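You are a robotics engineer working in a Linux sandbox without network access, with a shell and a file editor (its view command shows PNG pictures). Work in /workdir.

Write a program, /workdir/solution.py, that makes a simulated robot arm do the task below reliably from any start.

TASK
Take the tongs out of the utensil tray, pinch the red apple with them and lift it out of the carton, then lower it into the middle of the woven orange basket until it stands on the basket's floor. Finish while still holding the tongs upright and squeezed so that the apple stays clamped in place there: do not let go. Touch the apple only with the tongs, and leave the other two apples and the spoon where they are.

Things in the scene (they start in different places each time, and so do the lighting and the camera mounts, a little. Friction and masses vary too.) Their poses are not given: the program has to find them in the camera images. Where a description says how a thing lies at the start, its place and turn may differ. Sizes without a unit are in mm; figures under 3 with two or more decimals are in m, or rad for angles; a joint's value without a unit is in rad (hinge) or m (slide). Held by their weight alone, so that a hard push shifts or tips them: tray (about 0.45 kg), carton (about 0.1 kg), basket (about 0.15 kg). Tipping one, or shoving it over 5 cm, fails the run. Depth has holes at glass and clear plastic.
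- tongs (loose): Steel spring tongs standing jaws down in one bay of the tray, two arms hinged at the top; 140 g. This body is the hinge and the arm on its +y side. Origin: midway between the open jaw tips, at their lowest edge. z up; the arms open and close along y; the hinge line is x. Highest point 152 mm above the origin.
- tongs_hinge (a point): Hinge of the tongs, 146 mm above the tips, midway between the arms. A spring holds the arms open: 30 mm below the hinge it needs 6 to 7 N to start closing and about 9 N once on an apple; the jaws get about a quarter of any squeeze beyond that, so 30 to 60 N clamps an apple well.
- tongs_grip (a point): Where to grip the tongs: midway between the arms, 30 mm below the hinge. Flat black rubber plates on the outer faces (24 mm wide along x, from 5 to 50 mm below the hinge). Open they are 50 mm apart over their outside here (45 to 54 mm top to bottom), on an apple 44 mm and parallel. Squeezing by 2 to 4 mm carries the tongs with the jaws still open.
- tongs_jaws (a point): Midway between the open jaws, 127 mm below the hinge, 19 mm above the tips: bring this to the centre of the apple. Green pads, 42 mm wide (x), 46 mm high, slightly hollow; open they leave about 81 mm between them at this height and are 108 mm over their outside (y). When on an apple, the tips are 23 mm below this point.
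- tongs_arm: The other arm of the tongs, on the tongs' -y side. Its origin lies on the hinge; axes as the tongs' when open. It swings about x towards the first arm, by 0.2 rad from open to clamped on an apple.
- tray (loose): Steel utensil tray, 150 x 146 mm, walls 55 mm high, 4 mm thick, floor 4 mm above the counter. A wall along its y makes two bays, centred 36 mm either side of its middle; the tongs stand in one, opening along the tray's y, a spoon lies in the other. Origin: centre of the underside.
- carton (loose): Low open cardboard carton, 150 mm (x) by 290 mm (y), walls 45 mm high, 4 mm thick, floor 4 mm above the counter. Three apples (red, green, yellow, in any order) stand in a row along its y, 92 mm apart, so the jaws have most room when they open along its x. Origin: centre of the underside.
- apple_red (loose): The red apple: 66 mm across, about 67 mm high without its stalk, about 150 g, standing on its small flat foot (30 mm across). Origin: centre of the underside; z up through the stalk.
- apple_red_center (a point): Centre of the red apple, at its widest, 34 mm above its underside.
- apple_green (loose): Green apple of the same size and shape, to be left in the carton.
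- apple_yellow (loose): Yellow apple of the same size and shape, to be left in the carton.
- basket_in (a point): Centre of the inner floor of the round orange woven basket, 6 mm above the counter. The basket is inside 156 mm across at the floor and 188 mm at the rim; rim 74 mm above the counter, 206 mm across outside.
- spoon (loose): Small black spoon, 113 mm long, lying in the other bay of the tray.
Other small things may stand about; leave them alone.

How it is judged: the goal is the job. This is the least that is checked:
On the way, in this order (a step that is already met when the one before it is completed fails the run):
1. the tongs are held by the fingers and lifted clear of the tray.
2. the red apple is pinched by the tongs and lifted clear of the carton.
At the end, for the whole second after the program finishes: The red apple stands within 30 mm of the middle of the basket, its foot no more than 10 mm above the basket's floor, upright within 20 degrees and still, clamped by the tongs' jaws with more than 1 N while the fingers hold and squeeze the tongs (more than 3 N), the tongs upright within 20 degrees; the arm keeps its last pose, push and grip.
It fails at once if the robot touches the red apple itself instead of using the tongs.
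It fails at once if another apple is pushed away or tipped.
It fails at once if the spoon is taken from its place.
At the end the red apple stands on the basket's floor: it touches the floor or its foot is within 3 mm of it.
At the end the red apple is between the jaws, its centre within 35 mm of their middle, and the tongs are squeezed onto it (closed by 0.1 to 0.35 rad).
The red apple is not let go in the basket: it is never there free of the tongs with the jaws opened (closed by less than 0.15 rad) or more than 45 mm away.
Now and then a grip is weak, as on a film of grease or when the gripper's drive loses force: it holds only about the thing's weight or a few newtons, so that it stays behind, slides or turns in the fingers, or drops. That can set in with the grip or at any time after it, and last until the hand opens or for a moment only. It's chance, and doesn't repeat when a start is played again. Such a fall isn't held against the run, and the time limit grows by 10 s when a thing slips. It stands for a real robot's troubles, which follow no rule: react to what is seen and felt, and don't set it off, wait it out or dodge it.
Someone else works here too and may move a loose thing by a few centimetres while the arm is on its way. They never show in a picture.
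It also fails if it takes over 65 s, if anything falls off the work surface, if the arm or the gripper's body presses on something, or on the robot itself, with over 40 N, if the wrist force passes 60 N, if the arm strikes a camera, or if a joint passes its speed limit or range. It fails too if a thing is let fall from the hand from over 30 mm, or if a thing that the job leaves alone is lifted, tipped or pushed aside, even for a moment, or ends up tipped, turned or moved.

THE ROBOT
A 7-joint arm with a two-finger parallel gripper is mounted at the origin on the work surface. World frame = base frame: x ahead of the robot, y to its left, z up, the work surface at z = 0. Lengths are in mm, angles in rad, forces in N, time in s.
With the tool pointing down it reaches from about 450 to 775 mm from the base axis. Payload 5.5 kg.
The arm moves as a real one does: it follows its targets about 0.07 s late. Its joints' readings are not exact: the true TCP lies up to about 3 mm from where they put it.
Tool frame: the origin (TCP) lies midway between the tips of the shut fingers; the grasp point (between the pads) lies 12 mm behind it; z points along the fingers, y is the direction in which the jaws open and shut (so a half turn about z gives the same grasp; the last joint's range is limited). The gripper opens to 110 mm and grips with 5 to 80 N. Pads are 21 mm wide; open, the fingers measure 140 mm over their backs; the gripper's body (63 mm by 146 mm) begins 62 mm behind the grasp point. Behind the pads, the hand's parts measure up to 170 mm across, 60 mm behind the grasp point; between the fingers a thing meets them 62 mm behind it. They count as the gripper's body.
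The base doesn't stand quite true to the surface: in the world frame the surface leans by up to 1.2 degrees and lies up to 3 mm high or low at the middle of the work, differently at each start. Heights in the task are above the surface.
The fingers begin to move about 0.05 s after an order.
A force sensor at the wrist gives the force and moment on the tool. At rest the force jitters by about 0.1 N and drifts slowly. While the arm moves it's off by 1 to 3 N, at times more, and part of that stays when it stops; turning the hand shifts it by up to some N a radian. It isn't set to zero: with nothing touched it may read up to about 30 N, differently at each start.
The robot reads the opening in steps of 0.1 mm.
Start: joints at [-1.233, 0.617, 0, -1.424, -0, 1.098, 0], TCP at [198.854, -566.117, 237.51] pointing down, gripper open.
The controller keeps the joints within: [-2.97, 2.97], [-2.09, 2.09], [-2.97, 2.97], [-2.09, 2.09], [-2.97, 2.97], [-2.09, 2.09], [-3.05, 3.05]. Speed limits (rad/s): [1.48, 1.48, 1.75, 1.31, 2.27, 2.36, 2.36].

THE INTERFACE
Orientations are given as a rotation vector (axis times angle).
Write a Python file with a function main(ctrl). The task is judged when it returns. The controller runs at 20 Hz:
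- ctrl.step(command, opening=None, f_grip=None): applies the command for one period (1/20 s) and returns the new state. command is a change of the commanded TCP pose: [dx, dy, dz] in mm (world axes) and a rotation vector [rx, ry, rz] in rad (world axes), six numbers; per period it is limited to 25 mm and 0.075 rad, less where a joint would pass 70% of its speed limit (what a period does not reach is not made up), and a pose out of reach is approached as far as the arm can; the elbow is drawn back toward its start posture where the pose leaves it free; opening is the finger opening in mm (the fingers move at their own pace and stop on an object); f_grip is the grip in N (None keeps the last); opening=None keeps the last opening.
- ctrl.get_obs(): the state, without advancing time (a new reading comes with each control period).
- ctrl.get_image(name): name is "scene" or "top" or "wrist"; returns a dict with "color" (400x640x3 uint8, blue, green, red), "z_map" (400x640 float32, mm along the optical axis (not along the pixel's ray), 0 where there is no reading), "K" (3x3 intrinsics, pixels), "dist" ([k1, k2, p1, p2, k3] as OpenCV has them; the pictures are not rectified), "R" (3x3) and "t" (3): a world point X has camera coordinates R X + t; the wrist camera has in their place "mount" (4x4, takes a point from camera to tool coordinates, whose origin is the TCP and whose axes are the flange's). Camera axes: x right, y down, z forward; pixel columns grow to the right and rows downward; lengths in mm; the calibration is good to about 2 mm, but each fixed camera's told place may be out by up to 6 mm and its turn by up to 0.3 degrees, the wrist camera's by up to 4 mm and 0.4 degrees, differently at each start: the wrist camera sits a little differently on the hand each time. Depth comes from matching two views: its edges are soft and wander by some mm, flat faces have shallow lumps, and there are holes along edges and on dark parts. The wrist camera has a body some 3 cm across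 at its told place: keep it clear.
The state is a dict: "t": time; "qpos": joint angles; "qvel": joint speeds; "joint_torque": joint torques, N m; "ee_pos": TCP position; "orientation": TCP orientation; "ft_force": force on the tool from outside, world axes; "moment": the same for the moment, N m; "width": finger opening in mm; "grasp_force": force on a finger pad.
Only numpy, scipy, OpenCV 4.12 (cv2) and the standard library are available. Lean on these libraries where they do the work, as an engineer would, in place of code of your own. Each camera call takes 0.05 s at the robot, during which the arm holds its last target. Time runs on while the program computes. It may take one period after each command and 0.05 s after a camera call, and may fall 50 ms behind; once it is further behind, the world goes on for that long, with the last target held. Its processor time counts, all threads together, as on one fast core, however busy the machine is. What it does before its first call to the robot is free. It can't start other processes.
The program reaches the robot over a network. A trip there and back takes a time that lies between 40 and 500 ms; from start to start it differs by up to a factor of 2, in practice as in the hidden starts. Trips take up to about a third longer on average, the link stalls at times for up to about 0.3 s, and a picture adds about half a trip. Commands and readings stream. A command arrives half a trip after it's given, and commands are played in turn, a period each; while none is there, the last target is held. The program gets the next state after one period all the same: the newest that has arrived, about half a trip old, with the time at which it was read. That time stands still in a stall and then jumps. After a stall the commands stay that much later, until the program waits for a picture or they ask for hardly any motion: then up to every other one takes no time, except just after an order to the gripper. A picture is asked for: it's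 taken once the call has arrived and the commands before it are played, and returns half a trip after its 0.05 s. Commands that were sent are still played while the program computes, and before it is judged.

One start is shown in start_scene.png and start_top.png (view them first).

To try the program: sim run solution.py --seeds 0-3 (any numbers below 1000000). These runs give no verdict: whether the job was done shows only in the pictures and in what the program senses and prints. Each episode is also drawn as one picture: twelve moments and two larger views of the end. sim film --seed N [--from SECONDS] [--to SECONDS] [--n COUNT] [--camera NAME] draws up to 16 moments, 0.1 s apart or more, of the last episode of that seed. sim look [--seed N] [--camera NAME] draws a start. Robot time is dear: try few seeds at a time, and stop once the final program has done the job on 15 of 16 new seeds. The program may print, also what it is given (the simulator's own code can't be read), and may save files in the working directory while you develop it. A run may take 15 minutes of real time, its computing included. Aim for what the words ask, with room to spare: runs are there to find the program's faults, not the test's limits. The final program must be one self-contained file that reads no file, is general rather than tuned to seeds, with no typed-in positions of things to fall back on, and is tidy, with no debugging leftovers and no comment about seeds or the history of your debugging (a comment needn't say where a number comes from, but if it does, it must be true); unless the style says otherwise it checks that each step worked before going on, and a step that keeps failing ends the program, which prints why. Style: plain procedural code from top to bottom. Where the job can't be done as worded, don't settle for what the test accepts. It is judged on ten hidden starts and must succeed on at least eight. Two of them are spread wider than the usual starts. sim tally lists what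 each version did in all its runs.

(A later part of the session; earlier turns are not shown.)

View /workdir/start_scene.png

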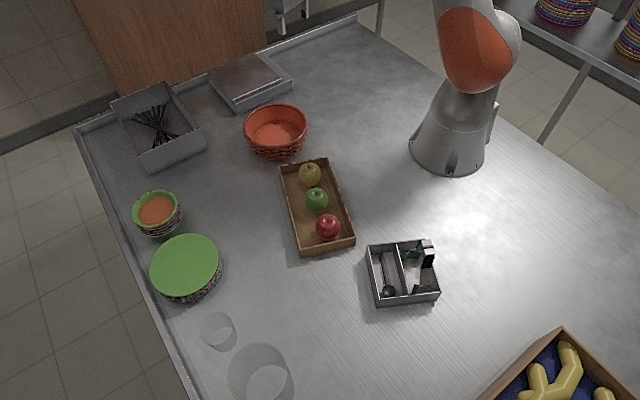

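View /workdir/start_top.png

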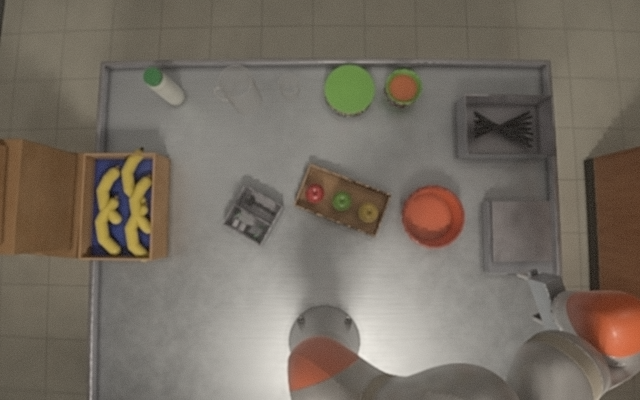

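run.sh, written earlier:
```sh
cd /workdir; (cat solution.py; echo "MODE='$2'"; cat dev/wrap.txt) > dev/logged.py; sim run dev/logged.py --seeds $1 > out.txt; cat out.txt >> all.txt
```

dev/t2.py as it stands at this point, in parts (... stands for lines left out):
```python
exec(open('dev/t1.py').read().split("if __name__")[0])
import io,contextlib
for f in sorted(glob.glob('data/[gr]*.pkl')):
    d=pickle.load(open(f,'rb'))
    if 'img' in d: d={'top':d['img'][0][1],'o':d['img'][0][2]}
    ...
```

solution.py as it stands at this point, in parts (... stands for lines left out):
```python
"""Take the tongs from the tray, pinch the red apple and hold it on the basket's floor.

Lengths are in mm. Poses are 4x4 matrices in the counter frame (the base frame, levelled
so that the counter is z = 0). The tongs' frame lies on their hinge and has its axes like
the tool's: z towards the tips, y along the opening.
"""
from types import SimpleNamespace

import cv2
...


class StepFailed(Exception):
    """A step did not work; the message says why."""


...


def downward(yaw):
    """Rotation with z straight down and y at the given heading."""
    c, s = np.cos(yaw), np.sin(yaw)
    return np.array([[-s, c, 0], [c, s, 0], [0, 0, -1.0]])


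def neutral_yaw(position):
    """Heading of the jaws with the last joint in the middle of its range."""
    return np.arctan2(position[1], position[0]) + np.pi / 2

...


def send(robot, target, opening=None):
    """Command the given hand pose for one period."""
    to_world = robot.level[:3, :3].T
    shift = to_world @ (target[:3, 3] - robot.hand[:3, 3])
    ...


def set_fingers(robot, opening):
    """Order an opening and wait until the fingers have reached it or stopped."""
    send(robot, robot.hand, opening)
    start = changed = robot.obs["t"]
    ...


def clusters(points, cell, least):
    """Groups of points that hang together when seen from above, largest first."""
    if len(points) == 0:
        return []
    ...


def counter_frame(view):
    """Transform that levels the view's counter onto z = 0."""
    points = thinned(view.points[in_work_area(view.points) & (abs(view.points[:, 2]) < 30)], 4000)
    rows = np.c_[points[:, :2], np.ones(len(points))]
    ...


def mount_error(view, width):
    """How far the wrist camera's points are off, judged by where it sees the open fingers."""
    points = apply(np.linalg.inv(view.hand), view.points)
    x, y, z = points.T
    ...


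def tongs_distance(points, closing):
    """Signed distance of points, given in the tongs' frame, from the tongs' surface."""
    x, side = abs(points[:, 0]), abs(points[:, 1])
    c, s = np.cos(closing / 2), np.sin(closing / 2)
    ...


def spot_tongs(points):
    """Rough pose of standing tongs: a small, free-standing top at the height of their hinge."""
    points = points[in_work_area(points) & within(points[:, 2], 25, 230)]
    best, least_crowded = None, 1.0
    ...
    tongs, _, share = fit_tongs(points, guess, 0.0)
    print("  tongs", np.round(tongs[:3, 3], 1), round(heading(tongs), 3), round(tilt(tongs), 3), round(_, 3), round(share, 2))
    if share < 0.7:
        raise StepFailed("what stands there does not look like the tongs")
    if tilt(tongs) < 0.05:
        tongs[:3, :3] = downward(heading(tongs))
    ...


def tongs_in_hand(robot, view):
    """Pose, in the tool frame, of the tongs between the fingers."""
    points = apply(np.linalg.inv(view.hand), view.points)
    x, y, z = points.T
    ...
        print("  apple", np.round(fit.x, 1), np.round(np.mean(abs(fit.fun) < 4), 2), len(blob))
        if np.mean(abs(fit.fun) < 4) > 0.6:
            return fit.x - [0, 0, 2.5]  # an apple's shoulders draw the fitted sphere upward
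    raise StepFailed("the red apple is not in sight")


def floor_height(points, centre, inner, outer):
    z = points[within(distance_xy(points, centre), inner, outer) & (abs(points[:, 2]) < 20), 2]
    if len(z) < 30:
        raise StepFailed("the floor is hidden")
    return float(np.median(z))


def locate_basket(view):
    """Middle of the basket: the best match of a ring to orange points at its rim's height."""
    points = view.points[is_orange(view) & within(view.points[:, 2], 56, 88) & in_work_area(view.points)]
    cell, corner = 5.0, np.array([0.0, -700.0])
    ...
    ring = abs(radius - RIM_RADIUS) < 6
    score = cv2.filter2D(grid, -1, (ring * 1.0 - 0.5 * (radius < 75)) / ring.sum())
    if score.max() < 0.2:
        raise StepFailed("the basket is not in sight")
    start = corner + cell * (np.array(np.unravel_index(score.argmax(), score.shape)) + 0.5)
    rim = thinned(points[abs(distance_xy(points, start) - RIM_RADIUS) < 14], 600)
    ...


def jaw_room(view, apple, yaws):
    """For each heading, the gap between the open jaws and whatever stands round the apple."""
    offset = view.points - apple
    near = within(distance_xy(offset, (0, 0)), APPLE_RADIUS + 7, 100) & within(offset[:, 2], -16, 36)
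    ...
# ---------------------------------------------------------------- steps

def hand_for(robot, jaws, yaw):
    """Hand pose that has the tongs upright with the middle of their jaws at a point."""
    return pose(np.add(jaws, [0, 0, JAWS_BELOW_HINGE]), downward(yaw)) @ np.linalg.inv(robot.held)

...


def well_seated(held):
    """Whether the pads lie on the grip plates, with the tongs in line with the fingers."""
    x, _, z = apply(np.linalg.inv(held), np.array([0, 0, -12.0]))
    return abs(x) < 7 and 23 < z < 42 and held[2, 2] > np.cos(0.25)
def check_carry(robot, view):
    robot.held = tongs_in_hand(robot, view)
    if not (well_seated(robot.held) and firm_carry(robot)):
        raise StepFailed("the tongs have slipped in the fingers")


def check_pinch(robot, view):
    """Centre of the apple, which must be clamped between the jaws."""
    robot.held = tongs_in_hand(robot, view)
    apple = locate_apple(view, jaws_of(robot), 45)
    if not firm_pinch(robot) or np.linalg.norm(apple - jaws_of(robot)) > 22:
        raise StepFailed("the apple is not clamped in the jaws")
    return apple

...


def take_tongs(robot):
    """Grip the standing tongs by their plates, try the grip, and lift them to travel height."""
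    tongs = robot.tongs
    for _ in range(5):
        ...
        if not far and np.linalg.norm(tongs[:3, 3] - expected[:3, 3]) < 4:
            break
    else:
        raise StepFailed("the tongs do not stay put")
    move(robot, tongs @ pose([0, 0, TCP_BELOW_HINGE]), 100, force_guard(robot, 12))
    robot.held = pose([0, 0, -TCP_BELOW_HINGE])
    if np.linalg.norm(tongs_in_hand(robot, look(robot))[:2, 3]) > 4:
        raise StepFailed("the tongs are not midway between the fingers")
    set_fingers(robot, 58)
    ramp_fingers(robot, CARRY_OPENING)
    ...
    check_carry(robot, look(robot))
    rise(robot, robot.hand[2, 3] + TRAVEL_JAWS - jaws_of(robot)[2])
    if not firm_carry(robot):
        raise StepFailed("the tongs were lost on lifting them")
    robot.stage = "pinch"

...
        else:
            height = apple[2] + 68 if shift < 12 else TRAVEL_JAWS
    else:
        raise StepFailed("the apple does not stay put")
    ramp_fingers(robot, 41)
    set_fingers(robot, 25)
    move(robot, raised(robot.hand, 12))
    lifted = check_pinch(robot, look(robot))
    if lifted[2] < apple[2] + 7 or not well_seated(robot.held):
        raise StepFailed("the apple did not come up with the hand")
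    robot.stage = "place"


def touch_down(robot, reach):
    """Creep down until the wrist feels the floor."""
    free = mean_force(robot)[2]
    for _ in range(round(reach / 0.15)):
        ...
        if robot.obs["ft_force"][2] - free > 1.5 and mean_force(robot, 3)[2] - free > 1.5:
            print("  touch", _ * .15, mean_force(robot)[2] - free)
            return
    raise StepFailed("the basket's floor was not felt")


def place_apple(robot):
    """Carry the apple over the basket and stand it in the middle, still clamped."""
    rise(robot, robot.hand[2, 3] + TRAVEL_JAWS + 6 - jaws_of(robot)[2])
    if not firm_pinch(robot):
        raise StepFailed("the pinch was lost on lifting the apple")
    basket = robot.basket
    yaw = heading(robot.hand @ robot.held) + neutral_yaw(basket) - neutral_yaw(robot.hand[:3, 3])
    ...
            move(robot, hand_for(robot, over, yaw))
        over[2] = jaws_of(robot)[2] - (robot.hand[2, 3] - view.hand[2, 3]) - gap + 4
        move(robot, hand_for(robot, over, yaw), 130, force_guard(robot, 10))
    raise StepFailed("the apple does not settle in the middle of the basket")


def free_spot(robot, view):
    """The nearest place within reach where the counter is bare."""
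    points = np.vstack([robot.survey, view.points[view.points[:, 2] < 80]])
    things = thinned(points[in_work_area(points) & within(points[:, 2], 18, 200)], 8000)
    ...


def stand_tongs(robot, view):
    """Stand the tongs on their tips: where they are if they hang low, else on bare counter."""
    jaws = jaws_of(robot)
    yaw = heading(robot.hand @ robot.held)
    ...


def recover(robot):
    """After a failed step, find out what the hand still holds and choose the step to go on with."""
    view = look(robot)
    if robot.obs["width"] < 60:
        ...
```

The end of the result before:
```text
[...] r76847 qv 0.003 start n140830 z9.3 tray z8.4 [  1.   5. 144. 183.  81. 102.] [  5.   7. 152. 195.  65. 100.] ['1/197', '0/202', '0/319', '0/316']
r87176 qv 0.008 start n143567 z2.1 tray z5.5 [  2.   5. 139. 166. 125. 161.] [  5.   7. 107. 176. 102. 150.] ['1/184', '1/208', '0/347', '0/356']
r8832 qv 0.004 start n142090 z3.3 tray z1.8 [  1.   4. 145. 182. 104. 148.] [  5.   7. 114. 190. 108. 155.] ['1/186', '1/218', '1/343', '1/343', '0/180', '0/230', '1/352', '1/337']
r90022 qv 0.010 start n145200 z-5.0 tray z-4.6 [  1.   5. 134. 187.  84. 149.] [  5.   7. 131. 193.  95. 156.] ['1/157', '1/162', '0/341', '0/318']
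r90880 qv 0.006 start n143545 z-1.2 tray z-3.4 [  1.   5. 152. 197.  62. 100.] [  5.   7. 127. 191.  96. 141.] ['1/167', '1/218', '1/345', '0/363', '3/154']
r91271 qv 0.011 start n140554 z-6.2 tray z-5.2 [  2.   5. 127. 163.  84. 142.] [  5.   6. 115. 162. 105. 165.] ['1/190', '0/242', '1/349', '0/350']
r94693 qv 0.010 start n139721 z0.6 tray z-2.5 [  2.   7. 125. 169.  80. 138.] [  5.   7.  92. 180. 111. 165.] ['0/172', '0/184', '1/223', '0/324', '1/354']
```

```bash
cd /workdir; cat > solution.py <<'E'
"""Take the tongs from the tray, pinch the red apple and hold it on the basket's floor.

The top camera gives the rough layout; the wrist camera guides and checks every step.
Lengths are in mm. Poses are 4x4 matrices in the counter frame: the base frame, levelled so
that the counter is z = 0. The tongs' frame lies on their hinge and has its axes like the
tool's: z towards the tips, y along the opening.
"""
from types import SimpleNamespace

import cv2
import numpy as np
from scipy import ndimage
from scipy.optimize import least_squares
from scipy.spatial import cKDTree
from scipy.spatial.transform import Rotation

PERIOD = 0.05
ATTEMPTS = 6
TCP_BELOW_HINGE = 42.0
JAWS_BELOW_HINGE = 127.0
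JAWS_ABOVE_TIPS = 19.0
APPLE_RADIUS = 33.0
APPLE_CENTRE = 34.0
RIM_RADIUS = 95.0
TRAVEL_HEIGHT = 130.0    # of the jaws' middle; the tips and a held apple clear everything
WIDE_OPENING = 110.0
LOOSE_OPENING = 58.0     # just clear of the grip plates
TOUCH_OPENING = 52.6     # the pads meet the plates of the open tongs
CARRY_OPENING = 48.8     # the tongs are held with their jaws still open
GRIP_FORCE = 55.0
# One arm of the open tongs as strips: (y, z) of both ends, half thickness, half width, hollow.
TONGS_STRIPS = (((0.0, -1.5), (18.0, -2.5), 2.2, 10.0, 0.0),
                ((19.0, -1.0), (24.0, 54.0), 2.8, 10.5, 0.0),
                ((22.5, 56.5), (45.0, 98.0), 3.8, 10.0, 0.0),
                ((48.5, 101.0), (49.5, 144.0), 2.5, 21.0, 6.0))


class StepFailed(Exception):
    """A step did not work; the message says why."""


# ---------------------------------------------------------------- poses

def pose(position, rotation=np.eye(3)):
    T = np.eye(4)
    T[:3, :3], T[:3, 3] = rotation, position
    return T


def apply(T, points):
    return points @ T[:3, :3].T + T[:3, 3]


def turn(rotvec):
    return Rotation.from_rotvec(rotvec).as_matrix()


def rotvec_of(rotation):
    return Rotation.from_matrix(rotation).as_rotvec()


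def downward(yaw):
    """Rotation with z straight down and y at the given heading."""
    c, s = np.cos(yaw), np.sin(yaw)
    return np.array([[-s, c, 0], [c, s, 0], [0, 0, -1.0]])


def neutral_yaw(position):
    """Heading of the jaws with the last joint in the middle of its range."""
    return np.arctan2(position[1], position[0]) + np.pi / 2


def twist(T):
    """How far a pose is turned from the neutral heading at its place."""
    return (np.arctan2(T[1, 1], T[0, 1]) - neutral_yaw(T[:3, 3]) + np.pi) % (2 * np.pi) - np.pi


def heading(T):
    return neutral_yaw(T[:3, 3]) + twist(T)


def tilt(T):
    return np.arccos(np.clip(-T[2, 2], -1, 1))


def raised(T, dz):
    return pose([0, 0, dz]) @ T


# ---------------------------------------------------------------- motion

def measured_hand(robot):
    return robot.level @ pose(robot.obs["ee_pos"], turn(robot.obs["orientation"]))


def send(robot, target, opening=None):
    """Command the given hand pose for one period."""
    to_world = robot.level[:3, :3].T
    shift = to_world @ (target[:3, 3] - robot.hand[:3, 3])
    spin = to_world @ rotvec_of(target[:3, :3] @ robot.hand[:3, :3].T)
    robot.obs = robot.ctrl.step([*shift, *spin], opening=opening, f_grip=GRIP_FORCE)
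    robot.hand = target


def wait(robot, seconds):
    for _ in range(round(seconds / PERIOD)):
        send(robot, robot.hand)


def elbow_angle(T):
    wrist = T[:3, 3] - 284 * T[:3, 2] - [0, 0, 360]
    return np.arccos(np.clip((wrist @ wrist - 420 ** 2 - 400 ** 2) / (2 * 420 * 400), -1, 1))


def path(start, goal, speed):
    """One pose per period on a smooth way that swings round the base, within the speed limits."""
    first, last = (np.r_[np.hypot(*T[:2, 3]), np.arctan2(T[1, 3], T[0, 3]), T[2, 3], heading(T),
                         rotvec_of(downward(heading(T)).T @ T[:3, :3])] for T in (start, goal))
    dr, swing, dz, spin = (last - first)[:4]
    length = np.linalg.norm([dr, swing * max(first[0], last[0]), dz])
    at_top_speed = max(length / speed, abs(swing) / 0.85, abs(spin) / 1.3, abs(spin - swing) / 1.3,
                       np.linalg.norm((last - first)[4:]) / 0.6,
                       abs(elbow_angle(goal) - elbow_angle(start)) / 0.6)
    duration = max(at_top_speed * np.pi / 2, np.sqrt(length / 200), 2 * PERIOD)
    for u in (1 - np.cos(np.linspace(0, np.pi, int(np.ceil(duration / PERIOD)) + 1)[1:])) / 2:
        r, bearing, z, yaw, *lean = first + u * (last - first)
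        yield pose([r * np.cos(bearing), r * np.sin(bearing), z], downward(yaw) @ turn(lean))


def move(robot, goal, speed=380.0):
    for target in path(robot.hand, goal, speed):
        send(robot, target)


def rise(robot, distance):
    if distance > 1:
        move(robot, raised(robot.hand, distance), 220)


def lower(robot, goal, force_limit):
    """Move slowly to the goal; back off and fail if the wrist feels something in the way."""
    free = np.array(robot.obs["ft_force"])
    for target in path(robot.hand, goal, 100):
        send(robot, target)
        if np.linalg.norm(robot.obs["ft_force"] - free) > force_limit:
            rise(robot, 15)
            raise StepFailed("something is in the way on the way down")


def upward_force(robot, periods=4):
    readings = []
    for _ in range(periods):
        send(robot, robot.hand)
        readings.append(robot.obs["ft_force"][2])
    return np.mean(readings)


def touch_down(robot, reach):
    """Creep down until the wrist feels the floor."""
    step, free = 0.15, upward_force(robot)
    for _ in range(round(reach / step)):
        last_reading = robot.obs["t"]
        send(robot, raised(robot.hand, -step))
        if robot.obs["t"] == last_reading:  # the link stalls: do not run ahead of the sensor
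            wait(robot, 2 * PERIOD)
        if robot.obs["ft_force"][2] - free > 1.5 and upward_force(robot, 3) - free > 1.5:
            return
    raise StepFailed("the basket's floor was not felt")


def set_fingers(robot, opening):
    """Order an opening and wait until the fingers have reached it or stopped."""
    send(robot, robot.hand, opening)
    changed, width = robot.obs["t"], robot.obs["width"]
    for _ in range(60):
        if abs(robot.obs["width"] - width) > 0.25:
            changed, width = robot.obs["t"], robot.obs["width"]
        blocked = opening < width and robot.obs["grasp_force"] > 0.8 * GRIP_FORCE
        if abs(width - opening) < 0.6 or blocked or robot.obs["t"] - changed > 0.7:
            return
        send(robot, robot.hand)


def ramp_fingers(robot, opening):
    """Bring the fingers to an opening gently, at about 1 mm a period."""
    start = robot.obs["width"]
    for width in np.linspace(start, opening, 2 + int(abs(opening - start)))[1:]:
        send(robot, robot.hand, width)


# ---------------------------------------------------------------- pictures and points

def camera_points(robot, name, image):
    """Points in camera coordinates, and the mask of the pixels they come from."""
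    depth = image["z_map"]
    if name not in robot.rays:
        pixels = np.dstack(np.meshgrid(np.arange(depth.shape[1]), np.arange(depth.shape[0])))
        flat = cv2.undistortPoints(pixels.reshape(-1, 1, 2).astype(np.float32), image["K"], image["dist"])
        robot.rays[name] = np.dstack([flat.reshape(*depth.shape, 2), np.ones_like(depth)])
    good = depth > 0
    if name == "wrist":  # leave out depth that is smeared over an edge
        kernel = np.ones((3, 3), np.uint8)
        spread = cv2.dilate(depth, kernel) - cv2.erode(np.where(good, depth, np.float32(1e4)), kernel)
        good &= spread < 0.07 * depth
    return robot.rays[name][good] * depth[good, None], good


def look(robot, name="wrist"):
    """Take a picture with the arm at rest; gives its points, their colours and the hand's pose."""
    for _ in range(3):
        wait(robot, 0.2)
        image = robot.ctrl.get_image(name)
        robot.obs = robot.ctrl.get_obs()
        if np.abs(robot.obs["qvel"]).max() < 0.06:
            break
    robot.hand = measured_hand(robot)
    points, good = camera_points(robot, name, image)
    if name == "wrist":
        camera = robot.hand @ pose(-robot.mount_error) @ image["mount"]
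    else:
        camera = robot.level @ np.linalg.inv(pose(image["t"], image["R"]))
    hue, saturation, _ = cv2.cvtColor(cv2.blur(image["color"], (3, 3)), cv2.COLOR_BGR2HSV)[good].T.astype(int)
    return SimpleNamespace(points=apply(camera.astype(np.float32), points), hand=robot.hand,
                           hue=np.where(hue > 135, hue - 180, hue), saturation=saturation)


def within(values, low, high):
    return (values > low) & (values < high)


def distance_xy(points, centre):
    return np.hypot(points[..., 0] - centre[0], points[..., 1] - centre[1])


def thinned(points, count):
    return points[::max(1, len(points) // count)].astype(float)


def in_work_area(points):
    return within(distance_xy(points, (0, 0)), 330, 880) & (points[:, 0] > 100) & (abs(points[:, 1]) < 650)


def is_red(view):
    return within(view.hue, -14, 8) & (view.saturation > 90)


def is_orange(view):
    return within(view.hue, 1, 14) & (view.saturation > 90)


def clusters(points, least):
    """Groups of points that hang together when seen from above, largest first."""
    if len(points) == 0:
        return []
    cells = tuple(((points[:, :2] - points[:, :2].min(0)) // 6).astype(int).T)
    grid = np.zeros([c.max() + 1 for c in cells], bool)
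    grid[cells] = True
    labels = ndimage.label(grid, np.ones((3, 3)))[0][cells]
    sizes = np.bincount(labels)
    return [points[labels == i] for i in np.argsort(-sizes) if sizes[i] >= least]


def floor_height(view, centre, radius):
    z = view.points[(distance_xy(view.points, centre) < radius) & (abs(view.points[:, 2]) < 20), 2]
    if len(z) < 30:
        raise StepFailed("the floor is hidden")
    return float(np.median(z))


def counter_frame(view):
    """Transform that levels the view's counter onto z = 0."""
    points = thinned(view.points[in_work_area(view.points) & (abs(view.points[:, 2]) < 30)], 4000)
    rows = np.c_[points[:, :2], np.ones(len(points))]
    a, b, c = least_squares(lambda p: rows @ p - points[:, 2], [0, 0, np.median(points[:, 2])],
                            loss="cauchy", f_scale=2).x
    return pose([0, 0, -c], turn([-b, a, 0]))


def mount_error(view, width):
    """How far the wrist camera's points are off, judged by where it sees the open fingers."""
    x, y, z = apply(np.linalg.inv(view.hand), view.points).T
    fingers = (abs(x) < 18) & within(abs(y) - width / 2, -8, 22) & within(z, -50, 8)
    shanks = fingers & (z < -33)
    front = np.percentile(x[shanks], 25)
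    inner = shanks & within(x - front, 4, 16)
    middle = (np.median(y[inner & (y > 0)]) + np.median(y[inner & (y < 0)])) / 2
    tips = np.percentile(z[fingers & (abs(x - front) < 1.5)], 99.5)
    without_error = np.array([-9.8, 0.0, -2.3])
    return np.clip(np.nan_to_num(np.array([front, middle, tips]) - without_error), -5.5, 5.5)


# ---------------------------------------------------------------- finding the things

def tongs_distance(points, closing):
    """Signed distance of points, given in the tongs' frame, from the tongs' surface."""
    x, side = abs(points[:, 0]), abs(points[:, 1])
    c, s = np.cos(closing / 2), np.sin(closing / 2)
    y, z = c * side + s * points[:, 2], c * points[:, 2] - s * side
    nearest = np.inf
    for (y0, z0), (y1, z1), thickness, width, hollow in TONGS_STRIPS:
        dy, dz = y + hollow * np.minimum(x / width, 1) ** 2 - y0, z - z0
        u = np.clip((dy * (y1 - y0) + dz * (z1 - z0)) / ((y1 - y0) ** 2 + (z1 - z0) ** 2), 0, 1)
        across, along = np.hypot(dy - u * (y1 - y0), dz - u * (z1 - z0)) - thickness, x - width
        outside = np.hypot(np.maximum(across, 0), np.maximum(along, 0))
        nearest = np.minimum(nearest, outside + np.minimum(np.maximum(across, along), 0))
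    return nearest


def fit_tongs(points, guess, closing):
    """Fit the tongs' shape to points; gives their pose and the share of the points explained."""
    one_per_voxel = np.unique((points // 2.5).astype(int) @ [1, 1 << 12, 1 << 24], return_index=True)[1]
    local = apply(np.linalg.inv(guess), thinned(points[one_per_voxel], 700))

    def solve(start, scale):  # unknowns: shift in mm, then turn and closing in 0.01 rad
        return least_squares(lambda p: tongs_distance((local - p[:3]) @ turn(p[3:6] / 100), p[6] / 100),
                             np.r_[start, 100 * closing], loss="cauchy", f_scale=scale, max_nfev=20, ftol=1e-4)

    fit = solve(np.zeros(6), 1.0)
    if np.mean(abs(fit.fun) < 2.5) < 0.94:
        fit = min(fit, solve(solve(np.zeros(6), 5.0).x[:6], 1.0), key=lambda f: f.cost)
    return guess @ pose(fit.x[:3], turn(fit.x[3:6] / 100)), np.mean(abs(fit.fun) < 2.5)


def spot_tongs(points):
    """Rough pose of standing tongs: a small, free-standing top at the height of their hinge."""
    points = points[in_work_area(points) & within(points[:, 2], 25, 230)]
    best, least_crowded = None, 1.0
    for top in clusters(points[within(points[:, 2], 128, 175)], 15):
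        centre = np.median(top, axis=0)
        r, z = distance_xy(points, centre), points[:, 2]
        crowded = (np.sum(within(r, 55, 80) & (z > 100)) + np.sum((r < 55) & (z > 175))) / len(top)
        has_legs = np.sum(within(r, 25, 55) & within(z, 60, 115)) >= 3
        if within(np.ptp(top[:, :2], axis=0).max(), 22, 75) and has_legs and crowded < least_crowded:
            axis = np.linalg.eigh(np.cov(points[(r < 55) & (z > 85), :2].T))[1][:, 1]
            if axis @ [-centre[1], centre[0]] < 0:
                axis = -axis
            best = pose([*centre[:2], np.percentile(top[:, 2], 70) - 4], downward(np.arctan2(axis[1], axis[0])))
            least_crowded = crowded
    if best is None:
        raise StepFailed("no standing tongs are in sight")
    return best


def locate_tongs(view, near):
    """Pose of the standing tongs in a wrist view, turned the way that suits the hand."""
    beyond_fingers = (view.points - view.hand[:3, 3]) @ view.hand[:3, 2] > 8
    points = view.points[beyond_fingers & (distance_xy(view.points, near) < 160)]
    guess = spot_tongs(points)
    points = points[(distance_xy(points, guess[:3, 3]) < 58) & (points[:, 2] > guess[2, 3] - 76)]
    tongs, share = fit_tongs(points, guess, 0.0)
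    if share < 0.7:
        raise StepFailed("what stands there does not look like the tongs")
    if tilt(tongs) < 0.05:
        tongs[:3, :3] = downward(heading(tongs))
    if tongs[:3, 1] @ view.hand[:3, 1] < 0:
        tongs = tongs @ pose([0, 0, 0], turn([0, 0, np.pi]))
    return tongs


def tongs_in_hand(robot, view):
    """Pose, in the tool frame, of the tongs between the fingers."""
    points = apply(np.linalg.inv(view.hand), view.points)
    x, y, z = points.T
    fingers = (abs(y) > robot.obs["width"] / 2 - 1) & (z < 4) & (abs(x) < 14)
    between_jaws = (abs(y) < 27) & (z > 28)
    arms = (abs(x) < 30 + 0.6 * np.maximum(z, 0)) & (abs(y) < 56) & within(z, -58, 56) & ~fingers & ~between_jaws
    if arms.sum() > 500:
        closing = np.clip((TOUCH_OPENING - robot.obs["width"]) / TCP_BELOW_HINGE, 0, 0.5)
        held, share = fit_tongs(points[arms], robot.held, closing)
        if share > 0.6 and held[2, 3] < -6:
            return held
    raise StepFailed("the tongs are not between the fingers")


def locate_apple(view, near=None, reach=120):
    """Centre of the red apple: near a point, or else resting anywhere on the counter."""
    if near is None:
        region, least = in_work_area(view.points) & within(view.points[:, 2], 35, 95), 25
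    else:
        region, least = (distance_xy(view.points, near) < reach) & within(view.points[:, 2] - near[2], -12, 55), 200
    for blob in clusters(view.points[is_red(view) & region], least):
        blob = thinned(blob, 500)
        start = [*np.median(blob[:, :2], axis=0), np.percentile(blob[:, 2], 95) - APPLE_RADIUS]
        fit = least_squares(lambda c: np.linalg.norm(blob - c, axis=1) - APPLE_RADIUS, start,
                            loss="cauchy", f_scale=1.5)
        if np.mean(abs(fit.fun) < 4) > 0.65 and np.ptp(blob[:, :2], axis=0).max() > 40:
            return fit.x - [0, 0, 2.5]  # an apple's shoulders draw the fitted sphere upward
    raise StepFailed("the red apple is not in sight")


def apple_tilt(view, apple):
    """Lean of the apple, told by the dimple round its stalk."""
    offsets = view.points - (apple + [0, 0, 2.5])
    dimple = offsets[np.linalg.norm(offsets, axis=1) < APPLE_RADIUS - 3.5]
    if len(dimple) < 20:
        return np.pi / 2
    axis = dimple.mean(axis=0)
    return np.arccos(axis[2] / np.linalg.norm(axis))


def locate_basket(view):
    """Middle of the basket: the best match of a ring to orange points at its rim's height."""
    points = view.points[is_orange(view) & within(view.points[:, 2], 56, 88) & in_work_area(view.points)]
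    cell, corner = 5.0, np.array([0.0, -700.0])
    grid = np.zeros((200, 280), np.float32)
    grid[tuple(((points[:, :2] - corner) // cell).astype(int).T)] = 1
    radius = cell * np.hypot(*np.mgrid[-25:26, -25:26])
    ring = abs(radius - RIM_RADIUS) < 6
    score = cv2.filter2D(grid, -1, (ring - 0.5 * within(radius, 40, 75)) / ring.sum())
    if score.max() < 0.25:
        raise StepFailed("the basket is not in sight")
    start = corner + cell * (np.array(np.unravel_index(score.argmax(), score.shape)) + 0.5)
    rim = thinned(points[abs(distance_xy(points, start) - RIM_RADIUS) < 14], 600)
    return least_squares(lambda c: distance_xy(rim, c) - c[2], [*start, RIM_RADIUS], loss="cauchy", f_scale=4).x[:2]


def jaw_room(view, apple, yaws):
    """For each heading, the gap between the open jaws and whatever stands round the apple."""
    offsets = view.points - apple
    around = within(distance_xy(offsets, (0, 0)), APPLE_RADIUS + 7, 100) & within(offsets[:, 2], -14, 36)
    x, y = thinned(offsets[around & ~is_red(view)], 3000)[:, :2].T
    if len(x) < 10:
        return np.full(len(yaws), 40.0)
    c, s = np.cos(yaws)[:, None], np.sin(yaws)[:, None]
    along, across = abs(c * x + s * y), abs(c * y - s * x)
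    jaw_back = 50 - 6 * np.minimum(across / 21, 1) ** 2
    gaps = np.hypot(np.maximum(along - jaw_back, 0), np.maximum(across - 21, 0))
    return np.partition(gaps, 4, axis=1)[:, 4]


def roomy_yaw(view, apple, preferred):
    """Heading that leaves the jaws room without turning more than is useful, and that room."""
    yaws = neutral_yaw(apple) + np.radians(np.arange(-120, 121, 3))
    room = jaw_room(view, apple, yaws)
    best = np.argmax(np.minimum(room, 20) - 1.5 * abs(yaws - preferred))
    return yaws[best], room[best]


def free_spot(robot, view):
    """The nearest place within reach where the counter is bare."""
    points = np.vstack([robot.survey, view.points[view.points[:, 2] < 80]])
    things = thinned(points[in_work_area(points) & within(points[:, 2], 22, 200)], 8000)
    r, bearing = np.meshgrid(np.arange(480, 730, 15), np.arange(-0.9, 0.91, 0.03))
    spots = np.c_[(r * np.cos(bearing)).ravel(), (r * np.sin(bearing)).ravel()]
    room = cKDTree(things[:, :2]).query(spots, k=[4])[0][:, 0]
    return spots[np.argmax(10 * np.minimum(room, 85) - distance_xy(spots, robot.hand[:2, 3]))]


# ---------------------------------------------------------------- the tongs in the hand

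def hand_for(robot, jaws, yaw):
    """Hand pose that has the tongs upright with the middle of their jaws at a point."""
    return pose(np.add(jaws, [0, 0, JAWS_BELOW_HINGE]), downward(yaw)) @ np.linalg.inv(robot.held)


def jaws_of(robot):
    return apply(robot.hand @ robot.held, np.array([0, 0, JAWS_BELOW_HINGE]))


def rise_to_travel(robot):
    rise(robot, TRAVEL_HEIGHT - jaws_of(robot)[2])


def well_seated(held):
    """Whether the pads lie on the grip plates, with the tongs in line with the fingers."""
    x, _, z = apply(np.linalg.inv(held), np.array([0, 0, -12.0]))
    return abs(x) < 7 and 23 < z < 42 and held[2, 2] > np.cos(0.25)


def firm_carry(robot):
    return robot.obs["grasp_force"] > 3.5 and robot.obs["width"] < CARRY_OPENING + 1.2


def firm_pinch(robot):
    return robot.obs["grasp_force"] > 20 and 40.5 < robot.obs["width"] < 47


def check_carry(robot, view):
    robot.held = tongs_in_hand(robot, view)
    if not (well_seated(robot.held) and firm_carry(robot)):
        raise StepFailed("the tongs have slipped in the fingers")


def check_pinch(robot, view):
    """Centre of the apple, which must be clamped between the jaws."""
    robot.held = tongs_in_hand(robot, view)
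    if firm_pinch(robot):
        apple = locate_apple(view, jaws_of(robot), 45)
        if np.linalg.norm(apple - jaws_of(robot)) < 22:
            return apple
    raise StepFailed("the apple is not clamped in the jaws")


# ---------------------------------------------------------------- the steps

def survey(robot):
    """Level the counter frame, find the things from above and calibrate the wrist camera."""
    view = look(robot, "top")
    robot.level = counter_frame(view)
    robot.hand = measured_hand(robot)
    robot.survey = view.points = apply(robot.level, view.points)
    robot.tongs = spot_tongs(view.points)
    robot.apple = locate_apple(view)
    robot.basket = locate_basket(view)
    robot.yaw, _ = roomy_yaw(view, robot.apple, neutral_yaw(robot.apple) + twist(robot.tongs))
    robot.mount_error = mount_error(look(robot), robot.obs["width"])
    robot.level = raised(robot.level, -floor_height(look(robot), robot.hand[:2, 3], 400))
    robot.hand = measured_hand(robot)


def take_tongs(robot):
    """Grip the standing tongs by their plates, try the grip, and lift them to travel height."""
    for _ in range(5):
        far = distance_xy(robot.tongs[:2, 3], robot.hand[:2, 3]) > 60
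        move(robot, raised(robot.tongs, 60 if far else 22))
        expected = robot.tongs[:3, 3]
        robot.tongs = locate_tongs(look(robot), expected)
        if not far and np.linalg.norm(robot.tongs[:3, 3] - expected) < 4:
            break
    else:
        raise StepFailed("the tongs do not stay put")
    lower(robot, robot.tongs @ pose([0, 0, TCP_BELOW_HINGE]), 12)
    robot.held = pose([0, 0, -TCP_BELOW_HINGE])
    if np.linalg.norm(tongs_in_hand(robot, look(robot))[:2, 3]) > 4:
        raise StepFailed("the tongs are not midway between the fingers")
    set_fingers(robot, LOOSE_OPENING)
    ramp_fingers(robot, CARRY_OPENING)
    wait(robot, 0.2)
    rise(robot, 14)
    check_carry(robot, look(robot))
    if robot.held[2, 3] > 3 - TCP_BELOW_HINGE:
        raise StepFailed("the tongs slide in the fingers")
    rise_to_travel(robot)
    if not firm_carry(robot):
        raise StepFailed("the tongs were lost on lifting them")
    robot.step = "pinch"


def look_at_apple(robot):
    """Check the tongs and locate the apple anew; gives the view and how far the apple was off."""
    view = look(robot)
    check_carry(robot, view)
    robot.apple = locate_apple(view, robot.apple)
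    return view, distance_xy(robot.apple, jaws_of(robot))


def hover_over_apple(robot):
    """Centre the jaws just above the apple, turned to where they fit; gives their room."""
    height = TRAVEL_HEIGHT
    for _ in range(5):
        move(robot, hand_for(robot, [*robot.apple[:2], height], robot.yaw))
        view, miss = look_at_apple(robot)
        if miss < 20 and apple_tilt(view, robot.apple) > 0.3:
            raise StepFailed("the apple has tipped over, and the tongs cannot stand it up")
        room = jaw_room(view, robot.apple, np.array([robot.yaw]))[0]
        if height < TRAVEL_HEIGHT and miss < 3:
            return room
        if height == TRAVEL_HEIGHT and room < 8:
            before = robot.yaw
            robot.yaw, room = roomy_yaw(view, robot.apple, before)
            miss += 50 * abs(robot.yaw - before)
        height = robot.apple[2] + 70 if miss < 12 else TRAVEL_HEIGHT
    raise StepFailed("the apple does not stay put")


def pinch_apple(robot):
    """Lower the jaws round the apple, squeeze, and try the pinch with a short lift."""
    room = hover_over_apple(robot)
    if room < 0.5:
        raise StepFailed("there is no room for the jaws beside the apple")
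    # Where room is scarce, narrow the jaws so as to share it between their inside and outside.
    send(robot, robot.hand, CARRY_OPENING - np.clip((7.5 - room) / 3, 0, 1.8))
    lower(robot, hand_for(robot, robot.apple, robot.yaw), 7)
    if look_at_apple(robot)[1] > 4:
        raise StepFailed("the apple is not midway between the jaws")
    ramp_fingers(robot, 41)
    set_fingers(robot, 25)
    rise(robot, 12)
    if check_pinch(robot, look(robot))[2] < robot.apple[2] + 9 or not well_seated(robot.held):
        raise StepFailed("the apple did not come up with the hand")
    robot.step = "place"


def place_apple(robot):
    """Carry the apple over the basket and stand it in the middle, still clamped."""
    rise_to_travel(robot)
    if not firm_pinch(robot):
        raise StepFailed("the pinch was lost on lifting the apple")
    yaw = neutral_yaw(robot.basket) + twist(robot.hand @ robot.held)
    move(robot, hand_for(robot, [*robot.basket, TRAVEL_HEIGHT], yaw))
    touching = False
    for _ in range(8):
        view = look(robot)
        apple = check_pinch(robot, view)
        robot.basket = locate_basket(view)
        miss = distance_xy(apple, robot.basket)
        gap = apple[2] - APPLE_CENTRE - floor_height(view, robot.basket, 68)
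        if touching and miss < 8 and gap < 2.5:
            return miss, gap, apple_tilt(view, apple), tilt(robot.hand @ robot.held)
        if not touching and miss < 5 and gap < 8:
            touch_down(robot, gap + 4)
            touching = True
            continue
        above_floor = jaws_of(robot) + [*(robot.basket - apple[:2]), 4 - gap]
        if touching:
            rise(robot, 4)
        if miss > 12:
            move(robot, hand_for(robot, [*above_floor[:2], jaws_of(robot)[2]], yaw))
        lower(robot, hand_for(robot, above_floor, yaw), 10)
        touching = False
    raise StepFailed("the apple does not settle in the middle of the basket")


# ---------------------------------------------------------------- recovery

def stand_tongs(robot, view):
    """Stand the tongs on their tips: where they are if they hang low, else on bare counter."""
    spot = jaws_of(robot)[:2]
    yaw = heading(robot.hand @ robot.held)
    if jaws_of(robot)[2] > 62:
        rise_to_travel(robot)
        spot = free_spot(robot, view)
        move(robot, hand_for(robot, [*spot, TRAVEL_HEIGHT], yaw))
        view = look(robot)
        robot.held = tongs_in_hand(robot, view)
    floor = floor_height(view, spot, 55)
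    if firm_pinch(robot):
        lower(robot, hand_for(robot, [*spot, min(floor + APPLE_CENTRE + 1, jaws_of(robot)[2])], yaw), 20)
        ramp_fingers(robot, CARRY_OPENING)
    lower(robot, hand_for(robot, [*spot, min(floor + JAWS_ABOVE_TIPS + 2, jaws_of(robot)[2])], yaw), 20)
    ramp_fingers(robot, LOOSE_OPENING)


def find_tongs_again(robot):
    try:
        robot.tongs = locate_tongs(look(robot), robot.hand[:3, 3])
    except StepFailed:
        try:
            robot.tongs = spot_tongs(look(robot, "scene").points)
        except StepFailed:
            robot.tongs = spot_tongs(look(robot, "top").points)


def find_apple_again(robot):
    """Update the apple's place from a fixed camera, if the arm leaves one of them a view."""
    for name in ("top", "scene"):
        try:
            robot.apple = locate_apple(look(robot, name))
            return
        except StepFailed:
            continue


def recover(robot):
    """After a failed step, find out what the hand still holds and choose the step to go on with."""
    view = look(robot)
    holding = robot.obs["width"] < LOOSE_OPENING
    if holding:
        try:
            robot.held = tongs_in_hand(robot, view)
        except StepFailed:
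            holding = robot.obs["grasp_force"] > 2 and robot.obs["width"] > 30
    if holding and firm_pinch(robot) and robot.step == "place":
        return
    if holding and well_seated(robot.held) and not firm_pinch(robot) and robot.step != "take":
        set_fingers(robot, CARRY_OPENING)
        wait(robot, 0.2)
        if firm_carry(robot):
            rise_to_travel(robot)
            find_apple_again(robot)
            robot.step = "pinch"
            return
    if holding:
        stand_tongs(robot, view)
    set_fingers(robot, WIDE_OPENING)
    rise(robot, 210 - robot.hand[2, 3])
    find_tongs_again(robot)
    robot.step = "take"


# ---------------------------------------------------------------- the job

def main(ctrl):
    robot = SimpleNamespace(ctrl=ctrl, obs=ctrl.get_obs(), level=np.eye(4), mount_error=np.zeros(3),
                            rays={}, step="take")
    robot.hand = measured_hand(robot)
    try:
        survey(robot)
        for attempt in range(1, ATTEMPTS + 1):
            try:
                if robot.step == "take":
                    take_tongs(robot)
                if robot.step == "pinch":
                    pinch_apple(robot)
                miss, gap, apple_lean, tongs_lean = place_apple(robot)
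                break
            except StepFailed as reason:
                if attempt == ATTEMPTS:
                    raise
                print(f"At {robot.obs['t']:.1f} s, step '{robot.step}' failed: {reason}.")
                recover(robot)
        if max(apple_lean, tongs_lean) > np.radians(20):
            raise StepFailed("the apple is in the basket, but it or the tongs are not upright")
    except StepFailed as reason:
        print(f"Giving up: {reason}.")
        return
    print(f"Done: the apple is {miss:.1f} mm from the basket's middle, {gap:.1f} mm above its floor, "
          f"leans {np.degrees(apple_lean):.0f} deg and is clamped by tongs that lean "
          f"{np.degrees(tongs_lean):.0f} deg, squeezed with {robot.obs['grasp_force']:.0f} N.")
E
sed -i 's/r\.stage/r.step/g; s/"drive": r.step == "pinch" and F\["cmd"\] < 46,/"drive": r.step == "pinch" and lateral > 8,/; s/opening = max(opening, 49)/opening = max(opening, 51)/' dev/wrap.txt
cat > dev/t2.py <<'E'
exec(open('dev/t1.py').read().split("if __name__")[0])
for f in sorted(glob.glob('data/[gr]*.pkl')):
    d=pickle.load(open(f,'rb'))
    if 'img' in d: d={'top':d['img'][0][1],'o':d['img'][0][2],'wrist':[i[1] for i in d['img'] if i[0]=='wrist'][0]}
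    r=mk(d); survey(r); out=(f[5:-4],r.tongs[:3,3].round(),round(twist(r.tongs),2),r.apple.round(),r.basket.round(),round(r.yaw,2))
    if 'scene' in d:
        v=look(r,'scene')
        for fn in (lambda:locate_apple(v).round(),lambda:spot_tongs(v.points)[:3,3].round()):
            try: out+=(fn(),)
            except StepFailed: out+=('none',)
    print(*out)
E
python3 dev/t2.py; for m in "28-28 drive" "29-29 dropcarton"; do sh dev/run.sh $m; cat out.txt; done
```

```text
g1009 [ 380. -285.  147.] 0.31 [472.   3.  36.] [359. 399.] 2.99 [480.  -1.  37.] [ 394. -278.  149.]
g2010 [372. 392. 150.] -0.66 [620.  71.  35.] [ 566. -339.] 0.74 [622.  70.  40.] [371. 396. 153.]
g4203 [456. 277. 149.] -0.81 [ 639. -150.   37.] [ 524. -308.] -0.39 [ 640. -147.   39.] [462. 287. 152.]
g4912 [ 532. -238.  148.] 0.19 [600. -58.  36.] [482. 296.] 3.2 [603. -61.  46.] [ 537. -222.  156.]
g549 [ 351. -302.  151.] 0.82 [559. -20.  36.] [425. 390.] 2.53 none [ 361. -296.  149.]
g5726 [521. 335. 149.] -0.47 [626. 123.  37.] [ 447. -351.] 0.14 [626. 125.  38.] [523. 344. 151.]
g6173 [531. 284. 148.] -0.0 [633. -67.  36.] [ 416. -311.] 0.47 [645. -73.  30.] [538. 285. 143.]
g6861 [ 540. -303.  149.] 0.16 [597. -72.  34.] [537. 364.] 2.76 [593. -69.  34.] [ 535. -293.  146.]
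g7359 [ 559. -308.  149.] 0.35 [541. -33.  38.] [479. 411.] 3.34 [548. -31.  36.] [ 563. -293.  150.]
g926 [609. 266. 148.] -0.81 [638. -87.  38.] [ 457. -289.] 0.7 [629. -92.  35.] [605. 269. 149.]
g9793 [ 394. -363.  148.] 0.44 [ 527. -115.   37.] [454. 275.] 1.98 [ 528. -117.   42.] [ 398. -354.  152.]
g9994 [ 529. -380.  149.] 0.49 [614.  42.  37.] [512. 362.] 2.69 [619.  43.  44.] [ 537. -374.  150.]
r11660 [372. 396. 150.] -0.64 [620.  73.  36.] [ 566. -340.] 0.75
r18271 [549. 370. 147.] -0.56 [532.   3.  37.] [ 433. -362.] -0.15
r32892 [551. 311. 149.] -0.86 [ 637. -151.   35.] [ 441. -264.] 0.4
r36182 [ 431. -390.  148.] 0.58 [607. -97.  35.] [553. 326.] 1.94
r46952 [550. 320. 148.] -0.74 [570.  20.  35.] [ 413. -336.] 0.3
r47533 [547. 342. 149.] -0.97 [493. 167.  36.] [ 523. -287.] 0.75
r49818 [456. 277. 149.] -0.82 [ 639. -149.   37.] [ 524. -308.] 0.03
r52788 [ 340. -381.  150.] 0.52 [499. -81.  35.] [550. 330.] 2.4
r56356 [550. 272. 149.] 0.06 [ 594. -116.   37.] [ 517. -334.] 1.8
r65159 [ 394. -361.  148.] 0.48 [ 524. -118.   36.] [453. 275.] 0.51
r67591 [ 540. -304.  148.] 0.23 [596. -72.  36.] [538. 364.] 2.66
r70830 [ 532. -240.  149.] 0.13 [601. -59.  36.] [481. 295.] 0.11
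r73046 [609. 265. 149.] -0.82 [636. -89.  37.] [ 457. -289.] 0.75
r73210 [532. 284. 148.] -0.07 [633. -66.  36.] [ 416. -312.] 0.58
r73778 [ 466. -338.  148.] 0.06 [642. -78.  37.] [452. 341.] 0.4
r7463 [353. 418. 147.] -0.99 [594.  39.  36.] [ 403. -353.] 0.12
r75044 [ 555. -360.  149.] 0.51 [575. -14.  35.] [456. 353.] 2.65
r76847 [554. 396. 149.] -0.88 [606. -29.  36.] [ 554. -279.] 0.84
r87176 [427. 362. 149.] -1.2 [631. -47.  37.] [ 527. -356.] -0.39
r8832 [441. 251. 149.] -0.86 [619. 107.  35.] [ 523. -210.] 0.28
r90022 [ 354. -302.  149.] 0.91 [556. -19.  36.] [425. 391.] 2.27
r90880 [ 454. -218.  149.] -0.13 [621.   6.  36.] [401. 296.] 0.43
r91271 [ 528. -240.  152.] 0.43 [524. 147.  36.] [453. 362.] 3.15
r94693 [473. 305. 148.] -1.08 [581.  -7.  35.] [ 524. -371.] 0.51
seed 28: ran (35.34 s, 1.03 s of it while the program computed)
  peaks (forces smoothed over 0.04 s; joint_speed as a share of its limit): {'wrist_N': 12.71, 'joint_speed': 0.45}
  printed:
    INJECT drive 8.0667
    At 10.2 s, step 'pinch' failed: the tongs have slipped in the fingers.
    Done: the apple is 0.9 mm from the basket's middle, -0.6 mm above its floor, leans 1 deg and is clamped by tongs that lean 0 deg, squeezed with 55 N.
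    LOG 38739
seed 28 drawn, picture: /workdir/pics/film_38_28.png
1 run
seed 29: ran (27.89 s, 1.01 s of it while the program computed)
  peaks (forces smoothed over 0.04 s; joint_speed as a share of its limit): {'wrist_N': 10.25, 'joint_speed': 0.4}
  printed:
    INJECT dropcarton 14.35
    At 14.7 s, step 'place' failed: the pinch was lost on lifting the apple.
    Done: the apple is 0.4 mm from the basket's middle, -0.1 mm above its floor, leans 2 deg and is clamped by tongs that lean 0 deg, squeezed with 55 N.
    LOG 67093
seed 29 drawn, picture: /workdir/pics/film_39_29.png
1 run
```

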